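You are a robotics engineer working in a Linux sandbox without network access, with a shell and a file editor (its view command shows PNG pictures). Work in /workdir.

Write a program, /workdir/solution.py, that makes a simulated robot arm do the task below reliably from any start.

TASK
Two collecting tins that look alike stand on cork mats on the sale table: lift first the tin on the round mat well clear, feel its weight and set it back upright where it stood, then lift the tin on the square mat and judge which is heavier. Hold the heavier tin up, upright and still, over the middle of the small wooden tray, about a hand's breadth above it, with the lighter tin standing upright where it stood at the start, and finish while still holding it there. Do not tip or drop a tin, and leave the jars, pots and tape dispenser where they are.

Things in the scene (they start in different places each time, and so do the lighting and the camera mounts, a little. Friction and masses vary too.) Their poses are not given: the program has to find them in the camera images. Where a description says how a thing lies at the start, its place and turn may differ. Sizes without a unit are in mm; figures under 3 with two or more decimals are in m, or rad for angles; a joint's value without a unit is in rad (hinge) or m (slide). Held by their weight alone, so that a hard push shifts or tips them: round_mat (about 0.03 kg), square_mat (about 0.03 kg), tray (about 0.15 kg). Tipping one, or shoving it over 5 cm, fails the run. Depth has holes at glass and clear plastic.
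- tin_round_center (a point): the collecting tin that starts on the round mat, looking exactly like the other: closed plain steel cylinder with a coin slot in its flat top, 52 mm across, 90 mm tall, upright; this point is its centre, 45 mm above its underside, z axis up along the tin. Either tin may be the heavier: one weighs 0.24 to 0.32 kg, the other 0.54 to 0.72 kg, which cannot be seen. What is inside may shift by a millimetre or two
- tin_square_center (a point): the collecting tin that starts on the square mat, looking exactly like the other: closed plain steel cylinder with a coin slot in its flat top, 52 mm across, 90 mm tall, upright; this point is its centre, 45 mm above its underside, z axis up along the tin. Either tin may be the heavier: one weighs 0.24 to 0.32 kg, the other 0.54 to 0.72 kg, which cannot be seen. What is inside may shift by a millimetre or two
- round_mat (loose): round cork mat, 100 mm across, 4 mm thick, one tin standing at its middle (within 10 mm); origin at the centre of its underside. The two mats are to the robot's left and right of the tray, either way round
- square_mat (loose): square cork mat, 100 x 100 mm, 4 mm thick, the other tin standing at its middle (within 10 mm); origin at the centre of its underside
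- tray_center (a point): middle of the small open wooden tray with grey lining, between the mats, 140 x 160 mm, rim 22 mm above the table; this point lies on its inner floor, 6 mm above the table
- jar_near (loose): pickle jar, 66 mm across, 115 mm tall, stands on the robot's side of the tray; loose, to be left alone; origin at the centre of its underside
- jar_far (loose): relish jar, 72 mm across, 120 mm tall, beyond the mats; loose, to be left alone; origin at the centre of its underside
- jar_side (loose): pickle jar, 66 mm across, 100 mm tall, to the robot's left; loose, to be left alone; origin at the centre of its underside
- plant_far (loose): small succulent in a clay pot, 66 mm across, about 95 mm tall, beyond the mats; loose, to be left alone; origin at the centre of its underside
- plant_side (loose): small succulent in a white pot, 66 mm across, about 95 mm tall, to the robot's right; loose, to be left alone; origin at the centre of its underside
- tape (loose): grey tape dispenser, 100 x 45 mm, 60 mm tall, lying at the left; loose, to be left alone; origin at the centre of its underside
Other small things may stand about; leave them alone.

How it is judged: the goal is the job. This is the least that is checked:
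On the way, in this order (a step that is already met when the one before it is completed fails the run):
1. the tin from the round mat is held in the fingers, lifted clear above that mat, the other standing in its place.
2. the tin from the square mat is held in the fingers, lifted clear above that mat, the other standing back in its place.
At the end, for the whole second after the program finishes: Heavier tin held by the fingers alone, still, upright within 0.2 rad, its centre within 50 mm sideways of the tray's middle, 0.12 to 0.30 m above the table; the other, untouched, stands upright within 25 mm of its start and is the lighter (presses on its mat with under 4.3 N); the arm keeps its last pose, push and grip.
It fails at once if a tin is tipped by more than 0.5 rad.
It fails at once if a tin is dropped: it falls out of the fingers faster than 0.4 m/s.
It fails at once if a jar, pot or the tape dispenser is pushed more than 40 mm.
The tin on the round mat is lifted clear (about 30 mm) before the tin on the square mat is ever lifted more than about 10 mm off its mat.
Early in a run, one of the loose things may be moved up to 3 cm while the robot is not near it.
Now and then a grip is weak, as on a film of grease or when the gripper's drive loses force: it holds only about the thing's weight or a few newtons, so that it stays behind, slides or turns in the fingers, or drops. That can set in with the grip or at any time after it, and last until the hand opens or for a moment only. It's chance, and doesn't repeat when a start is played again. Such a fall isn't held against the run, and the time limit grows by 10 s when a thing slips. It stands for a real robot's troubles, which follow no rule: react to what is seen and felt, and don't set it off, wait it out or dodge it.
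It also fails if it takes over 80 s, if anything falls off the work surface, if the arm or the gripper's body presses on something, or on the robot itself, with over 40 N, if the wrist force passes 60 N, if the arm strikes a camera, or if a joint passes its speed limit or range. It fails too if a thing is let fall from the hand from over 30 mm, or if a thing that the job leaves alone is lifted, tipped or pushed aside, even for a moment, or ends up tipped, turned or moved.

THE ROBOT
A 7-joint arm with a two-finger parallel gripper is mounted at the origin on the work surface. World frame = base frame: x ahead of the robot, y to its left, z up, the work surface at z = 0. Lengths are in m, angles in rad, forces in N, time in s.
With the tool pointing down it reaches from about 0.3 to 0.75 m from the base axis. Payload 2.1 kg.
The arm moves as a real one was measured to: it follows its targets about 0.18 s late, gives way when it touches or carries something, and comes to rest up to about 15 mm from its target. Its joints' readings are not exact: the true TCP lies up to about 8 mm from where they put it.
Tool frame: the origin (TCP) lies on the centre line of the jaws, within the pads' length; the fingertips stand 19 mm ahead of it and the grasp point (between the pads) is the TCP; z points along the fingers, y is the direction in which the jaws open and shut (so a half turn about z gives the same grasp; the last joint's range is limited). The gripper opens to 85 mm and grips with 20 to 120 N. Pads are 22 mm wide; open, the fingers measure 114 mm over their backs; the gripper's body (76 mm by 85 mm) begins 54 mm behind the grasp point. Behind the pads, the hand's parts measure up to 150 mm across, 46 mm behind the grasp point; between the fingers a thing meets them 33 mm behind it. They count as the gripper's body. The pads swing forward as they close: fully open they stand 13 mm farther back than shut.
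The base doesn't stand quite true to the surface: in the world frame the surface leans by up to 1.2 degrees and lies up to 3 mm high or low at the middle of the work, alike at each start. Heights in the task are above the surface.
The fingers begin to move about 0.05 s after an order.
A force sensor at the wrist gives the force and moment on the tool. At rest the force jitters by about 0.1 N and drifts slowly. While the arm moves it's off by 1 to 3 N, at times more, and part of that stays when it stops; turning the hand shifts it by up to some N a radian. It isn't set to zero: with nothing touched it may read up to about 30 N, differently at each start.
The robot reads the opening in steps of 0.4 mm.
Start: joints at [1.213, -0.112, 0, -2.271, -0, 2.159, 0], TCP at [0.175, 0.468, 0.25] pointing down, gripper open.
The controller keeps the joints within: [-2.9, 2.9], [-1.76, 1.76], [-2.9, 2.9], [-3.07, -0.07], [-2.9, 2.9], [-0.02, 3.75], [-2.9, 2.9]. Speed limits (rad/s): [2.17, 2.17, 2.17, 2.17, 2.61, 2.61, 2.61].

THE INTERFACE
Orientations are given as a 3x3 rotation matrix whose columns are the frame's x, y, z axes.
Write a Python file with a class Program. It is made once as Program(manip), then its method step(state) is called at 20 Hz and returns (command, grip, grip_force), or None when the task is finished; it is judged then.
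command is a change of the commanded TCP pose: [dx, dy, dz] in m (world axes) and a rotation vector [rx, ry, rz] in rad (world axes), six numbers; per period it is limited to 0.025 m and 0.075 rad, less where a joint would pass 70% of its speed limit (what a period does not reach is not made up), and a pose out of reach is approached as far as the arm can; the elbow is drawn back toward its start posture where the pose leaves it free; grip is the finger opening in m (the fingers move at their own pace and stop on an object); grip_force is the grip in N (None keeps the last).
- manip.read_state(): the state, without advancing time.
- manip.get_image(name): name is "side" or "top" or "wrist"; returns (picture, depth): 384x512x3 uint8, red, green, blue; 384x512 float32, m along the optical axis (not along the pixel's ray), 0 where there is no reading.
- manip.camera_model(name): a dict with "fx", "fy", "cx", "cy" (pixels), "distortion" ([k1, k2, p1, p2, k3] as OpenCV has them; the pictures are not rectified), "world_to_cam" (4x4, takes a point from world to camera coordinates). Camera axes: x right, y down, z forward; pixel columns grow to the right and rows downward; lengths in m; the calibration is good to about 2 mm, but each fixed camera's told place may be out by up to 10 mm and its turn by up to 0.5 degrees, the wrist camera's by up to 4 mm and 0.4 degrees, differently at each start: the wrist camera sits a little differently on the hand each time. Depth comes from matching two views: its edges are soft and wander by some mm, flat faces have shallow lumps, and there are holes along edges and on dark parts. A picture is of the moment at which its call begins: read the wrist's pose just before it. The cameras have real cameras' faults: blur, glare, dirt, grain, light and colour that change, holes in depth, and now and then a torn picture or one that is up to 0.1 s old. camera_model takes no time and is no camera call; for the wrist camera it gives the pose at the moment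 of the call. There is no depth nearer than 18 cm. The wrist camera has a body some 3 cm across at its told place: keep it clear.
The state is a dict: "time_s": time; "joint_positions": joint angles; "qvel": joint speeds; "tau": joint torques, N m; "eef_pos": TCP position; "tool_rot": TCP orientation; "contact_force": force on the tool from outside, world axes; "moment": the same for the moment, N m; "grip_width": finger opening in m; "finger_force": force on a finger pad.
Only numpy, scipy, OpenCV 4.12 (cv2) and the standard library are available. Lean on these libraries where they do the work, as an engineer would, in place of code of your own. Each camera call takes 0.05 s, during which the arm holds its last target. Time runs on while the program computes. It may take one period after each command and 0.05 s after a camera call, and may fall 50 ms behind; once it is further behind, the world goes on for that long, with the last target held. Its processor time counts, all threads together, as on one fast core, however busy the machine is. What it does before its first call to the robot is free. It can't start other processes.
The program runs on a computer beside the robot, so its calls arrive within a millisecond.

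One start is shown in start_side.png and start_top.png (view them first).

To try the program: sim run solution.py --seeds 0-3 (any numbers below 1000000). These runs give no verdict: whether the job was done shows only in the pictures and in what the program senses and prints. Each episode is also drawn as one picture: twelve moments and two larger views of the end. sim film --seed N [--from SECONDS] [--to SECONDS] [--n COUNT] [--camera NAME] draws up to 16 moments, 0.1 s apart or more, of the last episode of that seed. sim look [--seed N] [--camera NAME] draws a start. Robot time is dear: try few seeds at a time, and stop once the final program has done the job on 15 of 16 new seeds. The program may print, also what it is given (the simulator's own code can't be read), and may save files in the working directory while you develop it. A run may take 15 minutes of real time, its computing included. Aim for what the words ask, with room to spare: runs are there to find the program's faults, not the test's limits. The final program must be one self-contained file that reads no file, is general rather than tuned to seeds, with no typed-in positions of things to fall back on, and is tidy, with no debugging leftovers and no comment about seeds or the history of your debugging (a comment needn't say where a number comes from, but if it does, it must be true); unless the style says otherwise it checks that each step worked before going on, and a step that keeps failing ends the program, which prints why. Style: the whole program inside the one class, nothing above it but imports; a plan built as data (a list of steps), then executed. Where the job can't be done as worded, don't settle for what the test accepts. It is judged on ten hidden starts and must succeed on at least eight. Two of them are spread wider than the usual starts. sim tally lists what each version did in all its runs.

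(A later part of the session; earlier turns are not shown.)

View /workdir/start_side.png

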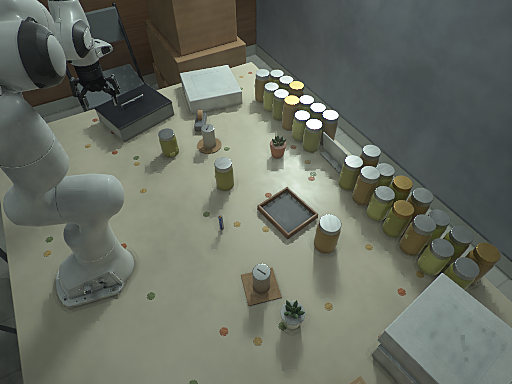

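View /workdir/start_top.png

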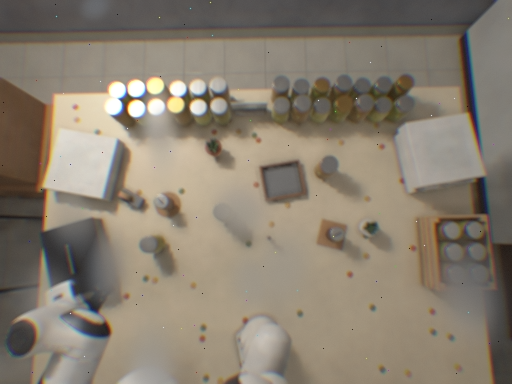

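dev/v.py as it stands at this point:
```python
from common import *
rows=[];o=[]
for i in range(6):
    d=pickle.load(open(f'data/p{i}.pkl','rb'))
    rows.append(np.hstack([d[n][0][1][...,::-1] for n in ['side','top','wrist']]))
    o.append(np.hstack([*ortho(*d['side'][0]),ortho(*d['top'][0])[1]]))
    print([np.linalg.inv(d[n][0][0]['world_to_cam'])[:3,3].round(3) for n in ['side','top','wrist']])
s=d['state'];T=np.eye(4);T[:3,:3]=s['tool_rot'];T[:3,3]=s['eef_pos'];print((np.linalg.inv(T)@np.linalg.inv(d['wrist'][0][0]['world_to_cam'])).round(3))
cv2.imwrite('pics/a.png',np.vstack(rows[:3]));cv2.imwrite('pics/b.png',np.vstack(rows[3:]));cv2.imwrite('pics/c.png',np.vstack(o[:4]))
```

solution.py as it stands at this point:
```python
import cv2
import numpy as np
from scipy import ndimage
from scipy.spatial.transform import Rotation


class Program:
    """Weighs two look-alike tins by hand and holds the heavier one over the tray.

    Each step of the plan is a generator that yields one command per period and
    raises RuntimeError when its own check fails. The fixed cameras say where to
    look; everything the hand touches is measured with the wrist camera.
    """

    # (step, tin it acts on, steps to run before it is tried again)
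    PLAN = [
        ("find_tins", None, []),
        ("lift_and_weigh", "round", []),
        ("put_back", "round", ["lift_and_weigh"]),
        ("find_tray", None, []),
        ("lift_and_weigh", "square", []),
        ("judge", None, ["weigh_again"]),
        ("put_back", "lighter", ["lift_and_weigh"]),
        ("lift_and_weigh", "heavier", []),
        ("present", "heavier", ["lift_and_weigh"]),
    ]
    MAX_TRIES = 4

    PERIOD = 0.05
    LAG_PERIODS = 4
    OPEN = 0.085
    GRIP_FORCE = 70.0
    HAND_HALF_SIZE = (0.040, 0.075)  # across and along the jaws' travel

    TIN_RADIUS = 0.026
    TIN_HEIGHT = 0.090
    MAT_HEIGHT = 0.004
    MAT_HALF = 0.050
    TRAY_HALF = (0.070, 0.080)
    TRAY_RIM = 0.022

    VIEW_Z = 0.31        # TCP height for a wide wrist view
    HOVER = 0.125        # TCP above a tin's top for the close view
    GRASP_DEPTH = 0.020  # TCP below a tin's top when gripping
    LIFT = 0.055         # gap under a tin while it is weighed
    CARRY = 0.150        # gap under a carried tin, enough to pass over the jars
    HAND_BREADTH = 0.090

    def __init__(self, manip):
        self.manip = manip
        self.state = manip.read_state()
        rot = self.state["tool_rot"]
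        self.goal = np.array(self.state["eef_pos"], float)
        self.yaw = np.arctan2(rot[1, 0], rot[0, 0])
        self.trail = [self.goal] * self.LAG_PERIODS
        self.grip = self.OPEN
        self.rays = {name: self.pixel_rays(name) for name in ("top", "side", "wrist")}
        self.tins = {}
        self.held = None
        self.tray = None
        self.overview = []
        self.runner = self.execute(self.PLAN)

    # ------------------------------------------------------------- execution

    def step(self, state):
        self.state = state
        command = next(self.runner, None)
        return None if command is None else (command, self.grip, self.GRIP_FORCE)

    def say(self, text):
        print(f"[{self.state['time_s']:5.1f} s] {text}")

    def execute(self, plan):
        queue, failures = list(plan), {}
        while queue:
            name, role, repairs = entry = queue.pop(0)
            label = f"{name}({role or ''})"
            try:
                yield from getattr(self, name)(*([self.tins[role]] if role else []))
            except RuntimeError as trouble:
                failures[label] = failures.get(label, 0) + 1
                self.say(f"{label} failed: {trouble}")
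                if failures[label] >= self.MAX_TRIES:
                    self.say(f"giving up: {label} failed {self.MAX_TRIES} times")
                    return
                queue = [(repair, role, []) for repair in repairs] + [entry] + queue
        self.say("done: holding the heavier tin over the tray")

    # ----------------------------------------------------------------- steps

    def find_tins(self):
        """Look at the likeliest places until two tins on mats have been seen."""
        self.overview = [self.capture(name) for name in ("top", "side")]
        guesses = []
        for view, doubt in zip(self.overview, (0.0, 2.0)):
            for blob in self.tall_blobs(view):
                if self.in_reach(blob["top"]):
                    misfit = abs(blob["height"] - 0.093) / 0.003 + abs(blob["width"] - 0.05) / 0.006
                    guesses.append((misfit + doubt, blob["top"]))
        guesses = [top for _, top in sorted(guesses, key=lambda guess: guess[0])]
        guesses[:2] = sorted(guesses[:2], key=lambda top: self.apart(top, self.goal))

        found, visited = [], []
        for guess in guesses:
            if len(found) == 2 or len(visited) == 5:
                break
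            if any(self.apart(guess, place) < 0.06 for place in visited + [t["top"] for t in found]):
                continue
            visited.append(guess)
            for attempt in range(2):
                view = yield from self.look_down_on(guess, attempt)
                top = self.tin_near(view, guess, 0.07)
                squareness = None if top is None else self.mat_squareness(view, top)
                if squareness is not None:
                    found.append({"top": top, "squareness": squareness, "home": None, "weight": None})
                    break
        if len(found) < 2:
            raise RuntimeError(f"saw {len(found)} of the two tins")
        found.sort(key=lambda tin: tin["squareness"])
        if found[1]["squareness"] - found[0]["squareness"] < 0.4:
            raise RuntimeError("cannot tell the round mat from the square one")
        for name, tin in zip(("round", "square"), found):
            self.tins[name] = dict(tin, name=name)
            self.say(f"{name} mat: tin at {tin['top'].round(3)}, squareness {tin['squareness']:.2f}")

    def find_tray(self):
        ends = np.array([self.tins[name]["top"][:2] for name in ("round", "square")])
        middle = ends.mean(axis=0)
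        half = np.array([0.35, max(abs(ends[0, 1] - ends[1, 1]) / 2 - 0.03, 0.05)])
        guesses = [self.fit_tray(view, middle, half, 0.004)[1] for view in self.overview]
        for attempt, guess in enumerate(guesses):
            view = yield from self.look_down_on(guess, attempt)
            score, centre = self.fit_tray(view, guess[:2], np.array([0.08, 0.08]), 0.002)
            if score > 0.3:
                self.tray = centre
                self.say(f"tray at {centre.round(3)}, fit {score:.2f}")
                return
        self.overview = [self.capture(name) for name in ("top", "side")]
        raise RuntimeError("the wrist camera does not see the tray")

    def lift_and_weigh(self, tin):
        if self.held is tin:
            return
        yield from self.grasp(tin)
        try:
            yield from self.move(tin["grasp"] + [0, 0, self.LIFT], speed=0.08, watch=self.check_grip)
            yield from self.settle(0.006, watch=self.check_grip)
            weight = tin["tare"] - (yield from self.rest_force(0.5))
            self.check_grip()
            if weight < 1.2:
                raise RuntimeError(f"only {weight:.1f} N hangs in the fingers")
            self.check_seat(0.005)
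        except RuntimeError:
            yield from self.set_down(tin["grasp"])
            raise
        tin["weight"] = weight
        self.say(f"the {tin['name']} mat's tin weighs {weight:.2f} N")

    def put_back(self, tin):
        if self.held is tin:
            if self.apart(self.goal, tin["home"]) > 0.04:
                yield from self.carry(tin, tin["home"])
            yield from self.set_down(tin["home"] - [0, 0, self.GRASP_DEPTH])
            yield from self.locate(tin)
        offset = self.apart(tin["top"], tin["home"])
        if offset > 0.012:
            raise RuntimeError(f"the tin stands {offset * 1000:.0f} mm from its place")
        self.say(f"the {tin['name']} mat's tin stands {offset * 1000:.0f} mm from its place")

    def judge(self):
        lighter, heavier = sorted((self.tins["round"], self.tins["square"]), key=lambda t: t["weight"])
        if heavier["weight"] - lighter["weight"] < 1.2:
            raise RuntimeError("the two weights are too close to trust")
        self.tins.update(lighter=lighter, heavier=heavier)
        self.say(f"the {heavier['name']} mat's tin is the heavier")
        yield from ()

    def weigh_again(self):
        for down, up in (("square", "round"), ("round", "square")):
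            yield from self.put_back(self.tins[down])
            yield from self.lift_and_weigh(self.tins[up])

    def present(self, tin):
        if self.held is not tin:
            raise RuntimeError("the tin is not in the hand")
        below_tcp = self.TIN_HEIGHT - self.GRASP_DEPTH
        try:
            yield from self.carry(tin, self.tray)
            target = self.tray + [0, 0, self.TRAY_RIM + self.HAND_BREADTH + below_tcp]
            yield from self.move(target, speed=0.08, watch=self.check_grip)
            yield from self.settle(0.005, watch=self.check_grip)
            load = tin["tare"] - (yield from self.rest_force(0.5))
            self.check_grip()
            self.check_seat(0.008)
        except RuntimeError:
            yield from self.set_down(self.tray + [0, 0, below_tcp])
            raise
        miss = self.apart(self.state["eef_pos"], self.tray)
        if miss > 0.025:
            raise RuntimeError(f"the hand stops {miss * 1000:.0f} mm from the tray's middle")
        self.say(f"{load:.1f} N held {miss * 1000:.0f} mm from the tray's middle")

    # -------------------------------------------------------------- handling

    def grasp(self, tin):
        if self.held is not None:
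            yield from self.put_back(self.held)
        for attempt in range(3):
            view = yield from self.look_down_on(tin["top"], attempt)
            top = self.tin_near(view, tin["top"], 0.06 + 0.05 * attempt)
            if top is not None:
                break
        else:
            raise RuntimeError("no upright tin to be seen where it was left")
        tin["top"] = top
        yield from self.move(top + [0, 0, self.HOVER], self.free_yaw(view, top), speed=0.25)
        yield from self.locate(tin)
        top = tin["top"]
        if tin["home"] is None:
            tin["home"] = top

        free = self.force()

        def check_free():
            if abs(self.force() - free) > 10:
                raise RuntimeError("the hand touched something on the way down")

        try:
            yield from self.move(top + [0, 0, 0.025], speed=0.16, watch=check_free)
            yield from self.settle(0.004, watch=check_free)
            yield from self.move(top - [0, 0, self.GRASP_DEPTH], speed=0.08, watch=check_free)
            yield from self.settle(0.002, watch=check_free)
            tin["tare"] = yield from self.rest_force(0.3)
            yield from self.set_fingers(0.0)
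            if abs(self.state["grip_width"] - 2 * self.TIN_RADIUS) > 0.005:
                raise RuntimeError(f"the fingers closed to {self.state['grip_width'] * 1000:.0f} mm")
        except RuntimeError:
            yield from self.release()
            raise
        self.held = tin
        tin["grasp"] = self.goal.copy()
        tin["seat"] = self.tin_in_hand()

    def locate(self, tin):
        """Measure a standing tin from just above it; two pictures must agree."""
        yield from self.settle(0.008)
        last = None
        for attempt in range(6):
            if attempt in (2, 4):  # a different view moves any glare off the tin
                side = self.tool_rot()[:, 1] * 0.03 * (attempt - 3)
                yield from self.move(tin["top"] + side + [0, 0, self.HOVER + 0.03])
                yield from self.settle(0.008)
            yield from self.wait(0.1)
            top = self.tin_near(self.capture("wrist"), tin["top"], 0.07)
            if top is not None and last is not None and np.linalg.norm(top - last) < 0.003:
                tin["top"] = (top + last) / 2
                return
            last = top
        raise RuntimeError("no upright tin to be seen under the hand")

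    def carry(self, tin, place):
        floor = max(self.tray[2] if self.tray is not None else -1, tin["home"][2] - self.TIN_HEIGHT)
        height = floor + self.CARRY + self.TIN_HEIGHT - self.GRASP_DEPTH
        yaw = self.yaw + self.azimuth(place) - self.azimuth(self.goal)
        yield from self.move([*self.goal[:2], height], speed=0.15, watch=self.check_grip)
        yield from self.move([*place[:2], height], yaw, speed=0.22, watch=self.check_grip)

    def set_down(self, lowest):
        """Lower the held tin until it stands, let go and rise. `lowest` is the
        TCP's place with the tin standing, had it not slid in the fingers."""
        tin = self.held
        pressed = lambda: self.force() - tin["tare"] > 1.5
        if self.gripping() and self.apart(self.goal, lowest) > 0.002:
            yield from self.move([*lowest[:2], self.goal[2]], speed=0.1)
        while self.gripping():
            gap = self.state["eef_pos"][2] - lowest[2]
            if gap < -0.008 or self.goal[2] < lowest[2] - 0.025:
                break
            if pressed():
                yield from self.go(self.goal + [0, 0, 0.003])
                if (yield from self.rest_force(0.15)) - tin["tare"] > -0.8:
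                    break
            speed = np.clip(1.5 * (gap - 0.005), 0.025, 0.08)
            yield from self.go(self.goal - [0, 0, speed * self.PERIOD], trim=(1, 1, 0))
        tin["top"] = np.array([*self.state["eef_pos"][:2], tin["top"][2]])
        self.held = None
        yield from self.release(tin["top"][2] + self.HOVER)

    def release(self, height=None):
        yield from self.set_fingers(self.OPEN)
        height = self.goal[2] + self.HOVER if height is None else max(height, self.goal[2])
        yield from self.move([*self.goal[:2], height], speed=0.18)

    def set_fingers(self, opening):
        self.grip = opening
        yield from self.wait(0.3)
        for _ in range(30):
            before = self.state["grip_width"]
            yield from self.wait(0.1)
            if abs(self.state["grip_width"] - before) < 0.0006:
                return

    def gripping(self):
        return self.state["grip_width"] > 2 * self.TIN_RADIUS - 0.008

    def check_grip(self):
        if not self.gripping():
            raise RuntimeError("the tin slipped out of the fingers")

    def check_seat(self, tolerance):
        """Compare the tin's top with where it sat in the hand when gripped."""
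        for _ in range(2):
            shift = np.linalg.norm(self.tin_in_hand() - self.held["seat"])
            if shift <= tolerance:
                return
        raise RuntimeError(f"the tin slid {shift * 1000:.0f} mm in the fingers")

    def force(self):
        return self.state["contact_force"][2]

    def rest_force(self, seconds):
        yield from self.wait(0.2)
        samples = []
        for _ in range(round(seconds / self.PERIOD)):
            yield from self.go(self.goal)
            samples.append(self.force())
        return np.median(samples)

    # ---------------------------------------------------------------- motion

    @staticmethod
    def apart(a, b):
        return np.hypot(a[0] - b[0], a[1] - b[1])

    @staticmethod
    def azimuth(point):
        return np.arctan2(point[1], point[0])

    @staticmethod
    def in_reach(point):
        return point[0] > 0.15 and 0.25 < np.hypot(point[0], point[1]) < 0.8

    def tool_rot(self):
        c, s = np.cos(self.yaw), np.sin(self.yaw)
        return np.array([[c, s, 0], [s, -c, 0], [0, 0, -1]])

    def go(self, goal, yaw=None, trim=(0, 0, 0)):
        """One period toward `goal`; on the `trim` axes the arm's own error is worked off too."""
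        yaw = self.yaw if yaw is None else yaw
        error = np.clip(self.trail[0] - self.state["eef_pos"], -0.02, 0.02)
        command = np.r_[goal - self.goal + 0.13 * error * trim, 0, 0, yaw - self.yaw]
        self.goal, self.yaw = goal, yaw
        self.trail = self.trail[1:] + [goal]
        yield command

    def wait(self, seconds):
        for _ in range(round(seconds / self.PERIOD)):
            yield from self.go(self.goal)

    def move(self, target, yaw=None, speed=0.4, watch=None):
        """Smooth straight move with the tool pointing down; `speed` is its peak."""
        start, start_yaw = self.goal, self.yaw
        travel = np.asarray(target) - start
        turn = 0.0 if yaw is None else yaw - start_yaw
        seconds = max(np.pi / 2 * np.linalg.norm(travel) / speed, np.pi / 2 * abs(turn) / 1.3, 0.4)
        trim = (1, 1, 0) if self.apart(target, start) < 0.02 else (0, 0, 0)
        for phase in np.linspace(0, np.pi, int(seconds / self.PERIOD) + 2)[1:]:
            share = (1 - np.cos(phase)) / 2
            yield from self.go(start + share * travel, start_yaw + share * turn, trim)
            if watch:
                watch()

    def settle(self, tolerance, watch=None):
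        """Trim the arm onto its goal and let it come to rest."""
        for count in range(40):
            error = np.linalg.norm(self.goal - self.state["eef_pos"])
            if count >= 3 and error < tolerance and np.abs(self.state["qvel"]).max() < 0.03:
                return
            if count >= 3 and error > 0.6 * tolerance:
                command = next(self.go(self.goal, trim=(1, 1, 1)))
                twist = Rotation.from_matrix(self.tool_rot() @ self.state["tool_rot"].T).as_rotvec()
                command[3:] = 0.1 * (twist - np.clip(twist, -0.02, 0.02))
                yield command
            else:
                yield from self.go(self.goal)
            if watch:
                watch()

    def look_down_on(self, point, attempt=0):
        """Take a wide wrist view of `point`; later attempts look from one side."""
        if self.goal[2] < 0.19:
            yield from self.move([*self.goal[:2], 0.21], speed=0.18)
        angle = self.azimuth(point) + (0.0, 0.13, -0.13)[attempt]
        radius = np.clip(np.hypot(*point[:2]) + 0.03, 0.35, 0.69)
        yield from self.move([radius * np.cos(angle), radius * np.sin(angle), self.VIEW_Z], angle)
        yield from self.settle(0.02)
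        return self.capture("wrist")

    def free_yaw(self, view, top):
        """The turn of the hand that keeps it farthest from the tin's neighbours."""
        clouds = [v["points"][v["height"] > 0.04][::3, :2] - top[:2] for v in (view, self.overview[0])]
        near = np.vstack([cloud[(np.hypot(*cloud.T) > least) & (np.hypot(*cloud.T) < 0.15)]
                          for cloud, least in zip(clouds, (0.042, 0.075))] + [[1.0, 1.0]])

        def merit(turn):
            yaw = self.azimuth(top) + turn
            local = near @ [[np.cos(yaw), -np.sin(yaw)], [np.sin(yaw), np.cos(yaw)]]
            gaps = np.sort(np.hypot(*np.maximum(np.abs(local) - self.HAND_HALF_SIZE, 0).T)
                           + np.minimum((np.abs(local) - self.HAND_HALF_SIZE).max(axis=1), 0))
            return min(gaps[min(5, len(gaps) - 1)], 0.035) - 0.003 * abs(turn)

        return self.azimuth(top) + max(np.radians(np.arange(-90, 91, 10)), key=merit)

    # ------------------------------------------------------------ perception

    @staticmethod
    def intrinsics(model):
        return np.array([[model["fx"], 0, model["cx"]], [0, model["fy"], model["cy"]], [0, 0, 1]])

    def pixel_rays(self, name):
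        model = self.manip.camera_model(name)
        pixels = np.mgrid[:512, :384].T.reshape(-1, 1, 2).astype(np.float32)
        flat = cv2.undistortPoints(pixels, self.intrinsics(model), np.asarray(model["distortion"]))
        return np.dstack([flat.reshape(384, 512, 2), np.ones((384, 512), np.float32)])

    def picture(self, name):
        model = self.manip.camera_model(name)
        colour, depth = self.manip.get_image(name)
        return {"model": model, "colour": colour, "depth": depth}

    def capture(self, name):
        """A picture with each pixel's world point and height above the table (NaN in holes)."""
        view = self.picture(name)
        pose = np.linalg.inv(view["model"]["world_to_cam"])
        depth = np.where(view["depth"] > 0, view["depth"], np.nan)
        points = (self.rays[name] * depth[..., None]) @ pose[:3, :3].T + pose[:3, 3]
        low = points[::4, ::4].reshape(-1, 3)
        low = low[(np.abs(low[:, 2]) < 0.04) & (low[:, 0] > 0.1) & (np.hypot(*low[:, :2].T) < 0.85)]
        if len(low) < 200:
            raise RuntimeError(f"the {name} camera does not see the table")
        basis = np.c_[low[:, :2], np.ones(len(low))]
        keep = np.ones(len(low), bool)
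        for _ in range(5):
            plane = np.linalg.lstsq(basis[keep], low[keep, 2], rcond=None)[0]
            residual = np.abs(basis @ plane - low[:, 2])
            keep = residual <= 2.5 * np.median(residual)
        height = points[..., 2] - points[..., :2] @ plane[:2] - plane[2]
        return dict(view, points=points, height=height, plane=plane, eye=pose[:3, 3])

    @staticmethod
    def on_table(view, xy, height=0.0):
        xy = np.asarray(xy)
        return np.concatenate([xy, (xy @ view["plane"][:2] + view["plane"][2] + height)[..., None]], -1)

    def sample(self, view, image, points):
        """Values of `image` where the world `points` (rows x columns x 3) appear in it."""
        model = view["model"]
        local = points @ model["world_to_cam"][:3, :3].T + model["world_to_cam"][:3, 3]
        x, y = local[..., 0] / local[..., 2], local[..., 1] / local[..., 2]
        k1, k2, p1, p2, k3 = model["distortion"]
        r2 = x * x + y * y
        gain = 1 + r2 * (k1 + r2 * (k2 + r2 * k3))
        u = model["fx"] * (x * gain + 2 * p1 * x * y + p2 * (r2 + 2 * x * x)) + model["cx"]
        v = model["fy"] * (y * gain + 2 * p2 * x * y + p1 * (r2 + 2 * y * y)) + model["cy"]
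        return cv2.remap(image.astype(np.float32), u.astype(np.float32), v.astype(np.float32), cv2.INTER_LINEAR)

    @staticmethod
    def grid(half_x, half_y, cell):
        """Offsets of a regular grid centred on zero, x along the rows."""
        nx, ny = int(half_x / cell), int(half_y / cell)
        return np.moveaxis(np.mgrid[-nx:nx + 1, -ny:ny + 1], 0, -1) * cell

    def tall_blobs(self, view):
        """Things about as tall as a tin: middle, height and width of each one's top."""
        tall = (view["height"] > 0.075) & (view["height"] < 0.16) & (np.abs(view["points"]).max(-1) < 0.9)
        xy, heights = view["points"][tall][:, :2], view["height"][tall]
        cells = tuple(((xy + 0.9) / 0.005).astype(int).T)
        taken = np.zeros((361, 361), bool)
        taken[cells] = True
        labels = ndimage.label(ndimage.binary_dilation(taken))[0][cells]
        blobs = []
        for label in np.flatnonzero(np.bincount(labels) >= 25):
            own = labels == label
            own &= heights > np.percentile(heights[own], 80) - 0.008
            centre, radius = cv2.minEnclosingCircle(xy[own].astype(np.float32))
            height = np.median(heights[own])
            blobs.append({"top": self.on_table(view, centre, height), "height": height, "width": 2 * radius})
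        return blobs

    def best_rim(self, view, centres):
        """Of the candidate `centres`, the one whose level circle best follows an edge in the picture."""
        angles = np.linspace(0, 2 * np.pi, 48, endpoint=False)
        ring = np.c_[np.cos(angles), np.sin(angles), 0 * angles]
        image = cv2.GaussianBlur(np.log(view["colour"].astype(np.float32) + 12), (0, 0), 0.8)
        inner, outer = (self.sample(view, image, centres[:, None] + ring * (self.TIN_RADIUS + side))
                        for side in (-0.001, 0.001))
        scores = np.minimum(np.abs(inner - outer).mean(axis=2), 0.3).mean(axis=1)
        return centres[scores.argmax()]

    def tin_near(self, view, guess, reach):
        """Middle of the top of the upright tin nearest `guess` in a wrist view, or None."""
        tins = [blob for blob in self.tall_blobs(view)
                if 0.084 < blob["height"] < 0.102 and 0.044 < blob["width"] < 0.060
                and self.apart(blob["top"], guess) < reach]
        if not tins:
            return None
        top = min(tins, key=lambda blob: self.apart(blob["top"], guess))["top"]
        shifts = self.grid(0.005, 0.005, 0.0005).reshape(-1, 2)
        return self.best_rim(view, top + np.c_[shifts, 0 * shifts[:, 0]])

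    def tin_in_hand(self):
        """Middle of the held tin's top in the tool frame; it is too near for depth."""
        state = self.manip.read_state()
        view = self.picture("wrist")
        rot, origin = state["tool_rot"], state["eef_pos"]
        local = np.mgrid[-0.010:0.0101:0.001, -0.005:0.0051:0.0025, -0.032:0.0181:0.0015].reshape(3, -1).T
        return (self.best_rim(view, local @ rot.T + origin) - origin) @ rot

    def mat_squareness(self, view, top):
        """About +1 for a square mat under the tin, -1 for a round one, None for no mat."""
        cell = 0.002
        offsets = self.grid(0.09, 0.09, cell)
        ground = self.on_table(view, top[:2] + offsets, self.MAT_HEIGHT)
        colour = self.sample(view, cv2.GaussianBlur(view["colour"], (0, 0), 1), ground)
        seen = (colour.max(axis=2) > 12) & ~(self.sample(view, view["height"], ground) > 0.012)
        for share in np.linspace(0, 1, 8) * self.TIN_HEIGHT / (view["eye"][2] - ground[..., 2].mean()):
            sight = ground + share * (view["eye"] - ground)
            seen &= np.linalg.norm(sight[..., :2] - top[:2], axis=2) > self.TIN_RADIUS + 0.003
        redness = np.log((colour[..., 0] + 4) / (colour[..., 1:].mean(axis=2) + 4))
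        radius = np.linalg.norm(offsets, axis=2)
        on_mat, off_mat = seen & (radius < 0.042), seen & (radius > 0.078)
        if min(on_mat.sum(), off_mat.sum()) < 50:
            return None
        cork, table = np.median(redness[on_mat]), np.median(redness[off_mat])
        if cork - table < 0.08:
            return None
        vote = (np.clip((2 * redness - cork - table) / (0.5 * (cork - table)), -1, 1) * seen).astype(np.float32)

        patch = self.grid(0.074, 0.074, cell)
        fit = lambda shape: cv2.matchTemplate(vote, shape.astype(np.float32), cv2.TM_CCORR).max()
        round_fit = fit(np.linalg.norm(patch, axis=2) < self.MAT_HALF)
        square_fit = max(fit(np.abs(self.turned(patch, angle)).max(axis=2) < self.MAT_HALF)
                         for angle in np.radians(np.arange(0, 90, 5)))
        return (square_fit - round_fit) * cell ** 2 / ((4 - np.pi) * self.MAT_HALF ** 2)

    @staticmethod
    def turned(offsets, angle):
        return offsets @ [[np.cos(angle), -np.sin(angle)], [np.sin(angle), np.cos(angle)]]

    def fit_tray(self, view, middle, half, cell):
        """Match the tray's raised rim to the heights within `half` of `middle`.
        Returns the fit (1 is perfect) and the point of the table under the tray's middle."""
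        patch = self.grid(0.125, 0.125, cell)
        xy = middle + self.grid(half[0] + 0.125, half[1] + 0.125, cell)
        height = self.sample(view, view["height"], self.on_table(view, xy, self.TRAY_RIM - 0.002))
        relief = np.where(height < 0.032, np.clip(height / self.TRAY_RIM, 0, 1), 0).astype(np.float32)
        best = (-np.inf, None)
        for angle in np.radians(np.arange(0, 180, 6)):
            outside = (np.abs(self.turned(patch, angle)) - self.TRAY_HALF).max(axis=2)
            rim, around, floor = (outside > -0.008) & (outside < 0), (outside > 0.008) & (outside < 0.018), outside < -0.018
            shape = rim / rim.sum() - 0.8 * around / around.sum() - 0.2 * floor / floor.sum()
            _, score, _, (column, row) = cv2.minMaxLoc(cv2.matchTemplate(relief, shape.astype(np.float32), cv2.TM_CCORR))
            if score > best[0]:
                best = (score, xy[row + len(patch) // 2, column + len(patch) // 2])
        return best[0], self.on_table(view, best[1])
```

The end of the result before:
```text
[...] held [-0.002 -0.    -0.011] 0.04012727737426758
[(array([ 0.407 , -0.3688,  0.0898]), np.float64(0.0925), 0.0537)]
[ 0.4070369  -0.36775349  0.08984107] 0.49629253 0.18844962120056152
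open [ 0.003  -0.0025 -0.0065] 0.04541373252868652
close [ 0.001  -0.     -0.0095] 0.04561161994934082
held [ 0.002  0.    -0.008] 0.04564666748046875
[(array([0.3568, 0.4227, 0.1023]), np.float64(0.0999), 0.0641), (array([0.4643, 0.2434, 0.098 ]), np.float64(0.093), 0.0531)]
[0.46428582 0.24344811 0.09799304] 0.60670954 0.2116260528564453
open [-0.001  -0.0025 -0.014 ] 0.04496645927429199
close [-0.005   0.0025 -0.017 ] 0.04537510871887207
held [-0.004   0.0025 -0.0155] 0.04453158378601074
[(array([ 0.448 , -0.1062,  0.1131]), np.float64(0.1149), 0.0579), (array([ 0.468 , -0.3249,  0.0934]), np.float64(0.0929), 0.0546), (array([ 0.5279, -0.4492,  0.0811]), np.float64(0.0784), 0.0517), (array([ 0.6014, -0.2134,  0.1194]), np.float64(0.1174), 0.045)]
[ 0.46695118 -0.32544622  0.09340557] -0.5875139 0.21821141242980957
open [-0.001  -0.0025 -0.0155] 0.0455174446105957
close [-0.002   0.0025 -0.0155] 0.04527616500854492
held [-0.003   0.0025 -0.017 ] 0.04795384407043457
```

```bash
cd /workdir; python3 - <<'E'
s=open('solution.py').read()
s=s.replace('''        """Middle of the held tin's top in the tool frame; it is too near for depth."""
''','''        """Where the held tin's top appears, across the tool's axis. It is too near for
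        depth, but the camera looks from one side: a slide shows as 0.6 times that shift."""
''')
s=s.replace('''        return (self.best_rim(view, local @ rot.T + origin) - origin) @ rot
''','''        eye = np.linalg.inv(view["model"]["world_to_cam"])[:3, 3]
        sight = (self.best_rim(view, local @ rot.T + origin) - eye) @ rot
        return sight[:2] / sight[2] * ((origin - eye) @ rot[:, 2] - self.GRASP_DEPTH)
''')
s=s.replace('self.check_seat(0.005)','self.check_seat(0.006)')
s=s.replace('''self.held["seat"])
''','''self.held["seat"]) / 0.6
''')
s=s.replace('0.084 < blob["height"] < 0.102','0.084 < blob["height"] < 0.098')
open('solution.py','w').write(s)
E
cat > dev/mk.sh <<'E'
cat solution.py > dev/run.py
cat >> dev/run.py <<'F'

import pickle, os
_P=Program
class Program(_P):
    def __init__(s,m):
        s.log=[];s.im=[];s.msgs=[];s.id='%d'%int.from_bytes(os.urandom(3),'big');print('id',s.id);super().__init__(m)
    def say(s,t):
        s.msgs.append((s.state['time_s'],t));super().say(t)
    def picture(s,n):
        import sys
        st=s.manip.read_state();v=super().picture(n);s.im.append((n,sys._getframe(1).f_code.co_name+'<'+sys._getframe(2).f_code.co_name,st,v));return v
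    def tin_in_hand(s):
        r=super().tin_in_hand();print('      seat',(r*1e3).round(1));return r
    def step(s,st):
        s.log.append(dict(st,goal=s.goal,grip=s.grip))
        r=super().step(st)
        if r is None:
            s.picture('side');pickle.dump((s.log,s.im,s.msgs),open('/workdir/data/r%s.pkl'%s.id,'wb'))
        return r
F
E
sh dev/mk.sh; sim run dev/run.py --seeds 0,2,3,5
```

```text
seed 0: ran (63.58 s, 0.18 s of it while the program computed)
  peaks (forces smoothed over 0.04 s; joint_speed as a share of its limit): {'wrist_N': 7.79, 'joint_speed': 0.24}
  printed:
    id 15317536
    [  7.5 s] round mat: tin at [0.471 0.26  0.099], squareness -0.76
    [  7.5 s] square mat: tin at [ 0.523 -0.185  0.096], squareness 0.89
          seat [59.8  1. ]
          seat [60.7  1. ]
    [ 18.8 s] the round mat's tin weighs 5.98 N
    [ 24.4 s] the round mat's tin stands 2 mm from its place
    [ 27.4 s] tray at [0.553 0.036 0.006], fit 0.77
          seat [63.8  1. ]
          seat [63.8  1. ]
    [ 38.9 s] the square mat's tin weighs 3.18 N
    [ 38.9 s] the round mat's tin is the heavier
    [ 43.9 s] the square mat's tin stands 2 mm from its place
          seat [61.5  1. ]
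          seat [61.6  1. ]
    [ 56.6 s] the round mat's tin weighs 6.25 N
          seat [62.9  0.9]
    [ 62.2 s] 6.1 N held 2 mm from the tray's middle
    [ 62.2 s] done: holding the heavier tin over the tray
seed 2: ran (47.8 s, 0.2 s of it while the program computed)
  peaks (forces smoothed over 0.04 s; joint_speed as a share of its limit): {'wrist_N': 9.43, 'joint_speed': 0.41}
  printed:
    id 10984481
    [  7.6 s] round mat: tin at [0.369 0.221 0.094], squareness -0.81
    [  7.6 s] square mat: tin at [ 0.516 -0.252  0.093], squareness 0.74
          seat [62.7  1. ]
          seat [62.7  1. ]
    [ 19.5 s] the round mat's tin weighs 3.37 N
    [ 23.8 s] the round mat's tin stands 2 mm from its place
    [ 26.8 s] tray at [0.517 0.09  0.002], fit 0.78
          seat [61.8  1. ]
          seat [61.9  1. ]
    [ 39.5 s] the square mat's tin weighs 6.29 N
    [ 39.5 s] the square mat's tin is the heavier
    [ 39.5 s] the round mat's tin stands 2 mm from its place
          seat [62.7  1. ]
    [ 46.4 s] 6.1 N held 1 mm from the tray's middle
    [ 46.4 s] done: holding the heavier tin over the tray
seed 3: ran (84.33 s, 0.07 s of it while the program computed)
  peaks (forces smoothed over 0.04 s; joint_speed as a share of its limit): {'wrist_N': 10.93, 'joint_speed': 0.46}
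  printed:
    id 9355612
    [  8.0 s] round mat: tin at [ 0.38  -0.276  0.093], squareness -0.81
    [  8.0 s] square mat: tin at [0.499 0.24  0.1  ], squareness 0.75
          seat [64.3 -1.5]
          seat [64.3 -1.5]
    [ 19.2 s] the round mat's tin weighs 5.96 N
    [ 25.4 s] the round mat's tin stands 3 mm from its place
    [ 29.1 s] tray at [0.579 0.055 0.006], fit 0.71
          seat [66.7  0.9]
          seat [65.8  0.9]
    [ 39.7 s] the square mat's tin weighs 2.96 N
    [ 39.7 s] the round mat's tin is the heavier
    [ 45.2 s] the square mat's tin stands 1 mm from its place
          seat [64.3 -1.5]
          seat [64.3 -1.5]
    [ 58.4 s] the round mat's tin weighs 5.81 N
          seat [65.5  6. ]
          seat [65.5  6. ]
    [ 70.5 s] present(heavier) failed: the tin slid 13 mm in the fingers
          seat [64.3  3.6]
          seat [64.3  3.6]
    [ 79.1 s] the round mat's tin weighs 5.98 N
          seat [64.4  3.6]
    [ 82.9 s] 5.7 N held 1 mm from the tray's middle
    [ 82.9 s] done: holding the heavier tin over the tray
seed 5: ran (64.28 s, 0.08 s of it while the program computed)
  peaks (forces smoothed over 0.04 s; joint_speed as a share of its limit): {'wrist_N': 8.5, 'joint_speed': 0.48}
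  printed:
    id 9946646
    [  8.0 s] round mat: tin at [ 0.48  -0.367  0.091], squareness -0.75
    [  8.0 s] square mat: tin at [0.436 0.161 0.095], squareness 0.80
          seat [60.5  2.9]
          seat [59.9  2.8]
    [ 18.4 s] the round mat's tin weighs 7.25 N
    [ 24.6 s] the round mat's tin stands 1 mm from its place
    [ 28.4 s] tray at [0.663 0.008 0.004], fit 0.71
          seat [60.1  0.9]
          seat [59.5  0.8]
    [ 38.9 s] the square mat's tin weighs 2.92 N
    [ 38.9 s] the round mat's tin is the heavier
    [ 43.4 s] the square mat's tin stands 2 mm from its place
          seat [60.2  0.9]
          seat [59.9  2.8]
    [ 56.0 s] the round mat's tin weighs 7.01 N
          seat [63.3  0.9]
    [ 62.9 s] 6.7 N held 3 mm from the tray's middle
    [ 62.9 s] done: holding the heavier tin over the tray
seed 0 drawn, picture: /workdir/pics/film_12_0.png
seed 2 drawn, picture: /workdir/pics/film_12_2.png
seed 3 drawn, picture: /workdir/pics/film_12_3.png
seed 5 drawn, picture: /workdir/pics/film_12_5.png
4 run
```

```bash
cd /workdir; cat > dev/tl.py <<'E'
import pickle,sys,numpy as np
log,im,msgs=pickle.load(open(f'data/r{sys.argv[1]}.pkl','rb'));a,b=float(sys.argv[2]),float(sys.argv[3]);k=int(sys.argv[4]) if len(sys.argv)>4 else 3
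f0=log[0]['contact_force']
for s in log[::k]:
    if a<=s['time_s']<=b: print('%.2f'%s['time_s'],(s['contact_force']-f0).round(1),(s['eef_pos']*1e3).round(1),((s['goal']-s['eef_pos'])*1e3).round(1),round(s['grip_width']*1e3,1),round(s['finger_force']),'%.3f'%abs(s['qvel']).max())
E
cat > dev/seat.py <<'E'
import pickle,sys,numpy as np,cv2
T=[]
for id in sys.argv[1:]:
    log,im,msgs=pickle.load(open(f'data/r{id}.pkl','rb'))
    for n,tag,st,v in im:
        if tag.startswith('tin_in_hand'):
            c=v['colour'][150:370,150:370,::-1].copy();cv2.putText(c,'%s %.1f'%(id[:4],st['time_s']),(2,14),0,.5,(0,0,255),1);T.append(c)
while len(T)%8:T.append(T[0]*0)
cv2.imwrite('pics/a.png',np.vstack([np.hstack(T[i:i+8]) for i in range(0,len(T),8)]))
E
python3 dev/tl.py 9355612 45 71 4; python3 dev/seat.py 9355612 9946646 15317536 10984481
```

View /workdir/pics/a.png

```text
45.17 [-0.1  0.  -0.2] [498.7 240.9 228.3] [ 2.9  1.4 -3.8] 84.9 0 0.016
45.42 [-0.3  0.6  0.1] [498.8 240.4 227.8] [ 1.3 -5.8 -2. ] 84.9 0 0.022
45.62 [-0.4  0.8  0.2] [502.4 232.9 227.8] [ -6.4 -21.2   1.6] 84.9 0 0.132
45.83 [0.5 1.  0. ] [505.7 211.1 228.7] [-16.5 -36.3   6.6] 84.9 0 0.331
46.02 [0.2 0.9 0.3] [502.7 172.2 234.7] [-22.3 -45.7   8.3] 84.9 0 0.473
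46.23 [0.1 0.8 0.1] [494.6 120.9 244.4] [-24.7 -51.8   7.8] 84.9 0 0.565
46.42 [-0.2 -0.2 -0.2] [483.2  62.1 254.7] [-24.8 -55.9   7.4] 84.9 0 0.618
46.62 [ 0.1 -0.5  0.1] [470.2  -2.9 265.2] [-23.6 -55.6   7.2] 84.9 0 0.640
46.83 [ 0.5 -0.2  0.3] [456.2 -68.8 275.7] [-21.1 -52.5   6.7] 84.9 0 0.609
47.02 [ 0.7 -1.5 -0.4] [ 439.9 -130.2  282.7] [-15.2 -48.4   8.9] 84.9 0 0.553
47.23 [ 0.5 -1.6  0.4] [ 424.1 -183.5  289.8] [ -8.3 -43.5   9.5] 84.9 0 0.484
47.42 [-0.6 -1.1  0.1] [ 411.4 -227.5  301.3] [ -2.3 -36.3   3.8] 84.9 0 0.396
47.62 [-0.3 -2.7 -0.4] [ 403.6 -261.9  307.9] [  1.3 -24.9   0.8] 84.9 0 0.282
47.83 [ 0.2 -2.4  0.3] [ 400.  -283.9  309.9] [  3.5 -10.6   0.1] 84.9 0 0.137
48.02 [-0.2 -2.  -0.2] [ 399.  -292.5  310.1] [ 4.5 -2.1 -0.1] 84.9 0 0.090
48.23 [-0.  -1.7 -0. ] [ 399.7 -292.4  310.3] [ 3.8 -2.2 -0.3] 84.9 0 0.098
48.42 [ 0.1 -1.5 -0.1] [ 399.5 -292.4  310.7] [ 4.  -2.2 -0.7] 84.9 0 0.090
48.62 [-0.2 -1.6  0. ] [ 399.  -293.   310.9] [ 4.4 -1.6 -0.9] 84.9 0 0.085
48.83 [-0.  -1.6 -0. ] [ 398.8 -293.3  311. ] [ 4.7 -1.3 -1. ] 84.9 0 0.078
49.02 [-0.1 -1.7 -0. ] [ 398.8 -293.3  311. ] [ 4.7 -1.3 -1. ] 84.9 0 0.072
49.23 [ 0.  -1.7 -0.1] [ 398.8 -293.3  311. ] [ 4.7 -1.3 -1. ] 84.9 0 0.067
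49.42 [-0.  -1.7  0.2] [ 398.8 -293.3  311. ] [ 4.7 -1.3 -1. ] 84.9 0 0.062
49.62 [-0.  -1.8 -0. ] [ 398.8 -293.2  311.1] [ 4.7 -1.4 -1.1] 84.9 0 0.058
49.83 [ 0.  -1.8  0.1] [ 398.8 -293.2  311.1] [ 4.7 -1.4 -1.1] 84.9 0 0.054
50.08 [-0.3 -1.8  0.5] [ 398.7 -293.3  310.4] [ -0.5   2.  -20.3] 84.9 0 0.045
50.27 [-0.4 -2.3  1.5] [ 395.5 -291.6  293.6] [ -8.7   7.3 -46. ] 84.9 0 0.388
50.48 [-0.6 -2.   0.3] [ 386.7 -286.4  250.9] [ -7.5   6.8 -31.8] 84.9 0 0.525
50.67 [-0.1 -1.6 -1.5] [ 378.7 -281.5  222. ] [ 0.2  2.1 -4.2] 84.9 0 0.153
50.88 [-0.2 -1.8  0. ] [ 378.2 -281.1  219.7] [ 0.6  1.8 -1.9] 84.9 0 0.038
51.08 [-0.2 -1.7  0.1] [ 378.5 -281.2  219.8] [ 0.3  1.8 -2. ] 84.9 0 0.036
51.27 [-0.2 -1.9 -0.1] [ 378.5 -281.2  219.9] [ 0.3  1.8 -2.1] 84.9 0 0.032
51.48 [-0.2 -1.7 -0. ] [ 378.6 -281.1  219.9] [ 0.3  1.8 -2.1] 84.9 0 0.029
51.73 [-0.2 -1.8 -0.1] [ 378.6 -281.1  220. ] [ 0.3  1.8 -2.2] 84.9 0 0.020
51.98 [-0.1 -2.   0.3] [ 378.8 -281.   220. ] [  0.1   1.9 -11.7] 84.9 0 0.033
52.17 [-0.2 -1.8  1. ] [ 378.7 -279.4  213.1] [  0.3   0.7 -29.7] 84.9 0 0.251
52.38 [-1.  -1.9  0.2] [ 378.1 -277.3  188.9] [  1.   -0.8 -36.4] 84.9 0 0.423
52.58 [-0.1 -0.8 -0.1] [ 378.1 -276.4  156.5] [  1.1  -1.2 -29. ] 84.9 0 0.406
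52.77 [ 0.1 -1.9 -0.5] [ 378.6 -276.6  131. ] [  0.6  -0.8 -13.1] 84.9 0 0.225
52.98 [-0.1 -1.7 -0.3] [ 379.1 -277.3  121.4] [ 0.1 -0.1 -3.4] 84.9 0 0.030
53.17 [-0.4 -1.8  0.2] [ 379.5 -277.7  121.3] [-0.3  0.2 -8.6] 84.9 0 0.017
53.38 [-0.  -1.8  0.6] [ 380.2 -277.9  118.3] [ -1.    0.5 -18.9] 84.9 0 0.128
53.58 [ 0.3 -2.   0.3] [ 379.7 -277.3  105.2] [ -0.5  -0.1 -21. ] 84.9 0 0.216
53.77 [ 0.4 -2.2  0.1] [ 379.  -276.9   89. ] [  0.2  -0.5 -14.7] 84.9 0 0.184
53.98 [ 0.  -2.  -0.3] [ 378.8 -277.    78.5] [ 0.4 -0.4 -5.5] 84.9 0 0.075
54.17 [-0.2 -1.9  0.3] [ 378.8 -277.1   76.7] [ 0.4 -0.3 -3.8] 84.9 0 0.012
54.38 [ 0.1 -1.9  0.4] [ 379.2 -277.3   76.6] [ 0.1 -0.1 -3.7] 84.9 0 0.016
54.58 [-0.1 -1.9  0.2] [ 379.3 -277.3   75.1] [-0.  -0.1 -2.2] 84.9 0 0.028
54.77 [-0.1 -1.6  0.1] [ 379.2 -277.3   73.3] [ 0.1 -0.1 -0.3] 84.9 0 0.017
54.98 [-0.2 -1.8  0.2] [ 379.1 -277.2   72.7] [ 0.1 -0.2  0.3] 84.9 0 0.008
55.17 [-0.1 -1.8  0. ] [ 379.2 -277.2   72.7] [ 0.  -0.2  0.3] 84.9 0 0.009
55.38 [-0.2 -1.9  0.1] [ 379.2 -277.2   72.7] [ 0.  -0.2  0.3] 58.6 0 0.008
55.58 [-0.8 -1.2  4.3] [ 380.8 -276.4   73.3] [-1.6 -1.  -0.3] 50.1 74 0.005
55.83 [-0.7 -0.6  3.7] [ 380.8 -276.4   73.3] [-1.6 -1.   2.2] 50.1 74 0.005
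56.02 [-0.2 -0.4  0.8] [ 380.8 -276.4   73.3] [-1.6 -1.  12.3] 50.1 74 0.007
56.23 [ 0.  -1.7 -6.1] [ 379.7 -277.    73.7] [-0.5 -0.4 26.8] 50.1 73 0.073
56.42 [-0.4 -1.9 -6.3] [ 377.1 -277.6   81. ] [ 2.1  0.2 34.3] 50.1 73 0.181
56.62 [-0.4 -1.5 -5.6] [ 377.  -277.5   96.6] [ 2.2  0.1 28.9] 50.1 73 0.197
56.83 [-0.  -1.8 -5.4] [ 377.3 -276.7  108.2] [ 1.9 -0.7 19.8] 50.1 73 0.089
57.02 [ 0.  -2.  -5.8] [ 377.4 -276.2  110.7] [ 1.8 -1.2 17.2] 50.1 73 0.014
57.23 [-0.1 -1.7 -5.8] [ 377.  -275.8  113. ] [ 2.2 -1.6 14.9] 50.1 73 0.099
57.42 [-0.3 -1.9 -5.8] [ 378.4 -276.7  121.5] [ 0.9 -0.7  6.4] 50.1 73 0.115
57.62 [-0.1 -1.9 -5.4] [ 379.4 -277.5  128.8] [-0.2  0.1 -0.8] 50.1 73 0.053
57.83 [-0.1 -1.9 -5.9] [ 379.4 -277.5  130.3] [-0.2  0.  -2.3] 50.1 73 0.007
58.02 [-0.1 -1.9 -5.8] [ 379.3 -277.4  130.2] [-0.  -0.  -2.3] 50.1 73 0.003
58.23 [ 0.  -1.8 -5.7] [ 379.3 -277.4  130.2] [-0.  -0.  -2.3] 50.1 73 0.002
58.42 [-0.  -1.9 -5.7] [ 379.3 -277.4  130.2] [-0.  -0.1 -2.3] 50.1 73 0.002
58.67 [ 0.1 -1.8 -6.2] [ 379.2 -277.3  130.4] [ 0.  -0.1  6.1] 50.1 73 0.038
58.88 [-0.5 -1.9 -7.1] [ 379.5 -277.6  137.9] [-0.2  0.2 21.3] 50.1 73 0.233
59.08 [ 0.6 -1.7 -6. ] [ 380.9 -278.7  160.9] [-1.7  1.3 27.3] 50.1 73 0.389
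59.27 [ 0.4 -1.7 -6. ] [ 381.3 -279.   191.8] [-2.1  1.6 21.4] 50.1 73 0.392
59.48 [-0.  -1.8 -5.1] [ 380.1 -278.1  217.7] [-0.9  0.7  8.2] 50.1 73 0.251
59.67 [-0.1 -1.7 -4.7] [ 378.8 -276.9  229.3] [ 1.9  1.8 -2.9] 50.1 73 0.048
59.88 [-0.5 -1.9 -5.5] [ 379.9 -274.   229.7] [ 6.9  9.3 -3.3] 50.1 73 0.072
60.08 [-0.5 -2.3 -5.6] [ 385.7 -265.4  229.7] [11.9 18.7 -3.2] 50.1 73 0.122
60.27 [-0.7 -1.5 -6.3] [ 397.1 -247.9  229.6] [15.5 26.  -3.2] 50.1 73 0.145
60.48 [-0.3 -1.6 -6.1] [ 412.4 -221.4  229.5] [18.4 29.9 -3. ] 50.1 73 0.199
60.67 [ 0.1 -2.1 -6.6] [ 428.8 -188.9  229.8] [22.8 31.9 -3.4] 50.1 73 0.234
60.88 [ 0.1 -1.9 -5.4] [ 447.1 -153.6  232.7] [26.6 33.3 -6.2] 50.1 73 0.254
61.08 [ 0.6 -1.3 -5.2] [ 467.8 -117.1  234.1] [28.2 34.  -7.6] 50.1 73 0.261
61.27 [ 0.2 -2.  -5.1] [489.6 -80.1 233.7] [28.  32.9 -7.3] 50.1 73 0.257
61.48 [ 0.7 -1.5 -4.4] [510.8 -43.8 233.4] [26.4 29.2 -7. ] 50.1 73 0.290
61.67 [ 0.1 -1.1 -5.7] [529.9 -10.2 233.4] [24.  23.4 -6.9] 50.1 73 0.298
61.88 [ 0.6 -1.1 -5.9] [546.   17.9 233.2] [20.8 16.8 -6.8] 50.1 73 0.277
62.08 [ 0.8 -1.2 -5.9] [558.8  38.2 232.8] [16.6 10.7 -6.4] 50.1 73 0.225
62.27 [ 1.  -1.1 -6.2] [567.5  52.  232.4] [11.6  3.2 -5.9] 50.1 73 0.145
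62.48 [ 0.4 -0.7 -5.3] [572.   57.9 232. ] [ 7.4 -2.5 -9.2] 50.1 73 0.077
62.67 [ 0.7 -1.1 -5. ] [574.4  56.4 228.4] [  5.   -0.9 -19. ] 50.1 73 0.090
62.88 [ 0.4 -0.7 -4.9] [575.4  54.1 216.2] [  3.9   1.4 -21.5] 50.1 73 0.149
63.08 [ 0.3 -1.3 -6. ] [578.7  54.4 201.2] [  0.6   1.1 -12.8] 50.1 73 0.127
63.27 [ 0.5 -1.  -6. ] [580.   55.2 193.7] [-0.7  0.2 -5.3] 50.1 73 0.064
63.48 [ 0.4 -1.  -5.4] [580.5  55.3 193.5] [-1.1  0.2 -5.1] 50.1 73 0.057
63.67 [ 0.4 -1.1 -5.4] [580.9  55.1 193.1] [-1.5  0.4 -4.7] 50.1 73 0.053
63.88 [ 0.5 -1.  -5.7] [581.3  55.  191.1] [-2.   0.5 -2.7] 50.1 73 0.049
64.08 [ 0.6 -1.1 -5.6] [581.6  55.1 189.1] [-2.3  0.4 -0.7] 50.1 73 0.045
64.28 [ 0.4 -1.1 -5.5] [581.7  55.  188.5] [-2.4  0.5 -0.1] 50.1 73 0.042
64.47 [ 0.5 -1.1 -5.6] [581.8  54.7 188.4] [-2.5  0.7  0. ] 50.1 73 0.039
64.67 [ 0.4 -1.1 -5.5] [581.9  54.5 188.3] [-2.5  1.   0.1] 50.1 73 0.035
64.88 [ 0.4 -1.2 -5.4] [581.9  54.3 188.3] [-2.5  1.2  0.2] 50.1 73 0.033
65.08 [ 0.3 -1.1 -5.5] [581.9  54.1 188.2] [-2.6  1.4  0.3] 50.1 73 0.031
65.28 [ 0.3 -1.3 -5.6] [581.9  53.9 188.1] [-2.6  1.6  0.3] 50.1 73 0.028
65.47 [ 0.3 -1.1 -5.5] [582.   53.7 188.1] [-2.6  1.7  0.4] 50.1 73 0.026
65.67 [ 0.5 -1.1 -5.5] [582.   53.6 188. ] [-2.6  1.9  0.4] 50.1 73 0.024
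65.97 [ 0.3 -1.1 -5.3] [582.   53.4 187.9] [-2.7  2.  -7.5] 50.1 73 0.012
66.17 [ 0.3 -0.5 -4.5] [583.5  54.2 182. ] [ -4.2   1.2 -17.5] 50.1 73 0.147
66.38 [ 0.6 -0.3 -5.5] [583.   55.5 164.8] [ -3.7   0.  -16.4] 50.1 73 0.200
66.58 [ 0.5 -1.2 -5.5] [581.   55.9 146.8] [ -1.7  -0.5 -14.4] 50.1 73 0.193
66.78 [ 0.1 -1.2 -5.3] [579.4  55.8 131.1] [ -0.1  -0.3 -14.7] 50.1 73 0.179
66.97 [ 0.8 -1.2 -5.1] [578.6  55.6 116. ] [  0.7  -0.1 -12.7] 50.1 73 0.161
67.17 [ 0.3 -0.9 -5.9] [578.6  55.5 102.9] [ 0.7 -0.  -8.4] 50.1 73 0.112
67.38 [ 0.3 -1.  -5.6] [579.1  55.5  94.3] [ 0.2 -0.  -5.4] 50.1 73 0.067
67.58 [ 0.7 -0.6 -5.6] [579.5  55.5  89.4] [-0.2  0.  -5.5] 50.1 73 0.046
67.78 [ 0.5 -1.  -5.8] [579.8  55.5  85.1] [-0.4  0.  -6.2] 50.1 73 0.047
67.97 [ 0.6 -0.4 -2.9] [579.9  55.6  81.1] [-0.6 -0.1 -7.2] 50.1 73 0.037
68.17 [-0.8 -0.8  0. ] [580.6  55.7  81. ] [ -1.3  -0.2 -12.1] 50.1 74 0.020
68.38 [-1.  -0.9  2. ] [581.1  55.7  80.9] [ -1.8  -0.3 -11.5] 50.1 74 0.009
68.58 [-1.1 -0.9  1.6] [581.2  55.7  80.9] [ -1.8  -0.3 -11.5] 50.1 74 0.007
68.78 [ 0.2 -1.   0.1] [581.1  55.7  80.5] [ -1.8  -0.2 -11.1] 56.0 0 0.036
68.97 [ 0.3 -1.2  0.2] [582.1  55.2  80.5] [ -2.8   0.2 -11.1] 83.4 0 0.009
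69.17 [ 0.3 -1.4  0.1] [582.3  55.1  80.5] [ -2.9   0.4 -11.1] 84.9 0 0.006
69.38 [ 0.3 -1.2  0.2] [582.3  55.1  80.5] [-2.9  0.3 -2.6] 84.9 0 0.006
69.58 [-0.1 -1.  -0.9] [583.7  55.5  84.2] [-4.4 -0.  17.3] 84.9 0 0.101
69.78 [ 0.6 -1.5 -0.6] [584.6  55.4 105.6] [-5.2  0.1 29.1] 84.9 0 0.308
69.97 [ 0.5 -0.8 -0.7] [581.5  54.8 141.7] [-2.2  0.7 28.3] 84.9 0 0.389
70.17 [ 0.7 -1.1 -0. ] [576.6  54.3 178.7] [ 2.7  1.2 20.6] 84.9 0 0.359
70.38 [ 0.6 -1.1  0.2] [574.6  54.3 207.7] [4.7 1.2 8.1] 84.9 0 0.254
70.58 [ 0.4 -1.2  0.2] [575.6  54.6 222.3] [7.5 1.2 6.5] 84.9 0 0.102
70.78 [-0.7 -1.3 -1.9] [581.1  55.1 239.3] [22.   2.7 47.6] 84.9 0 0.537
70.97 [ 1.4 -1.7  1.1] [598.   56.4 292.9] [13.   2.2 17.1] 84.9 0 0.682
```

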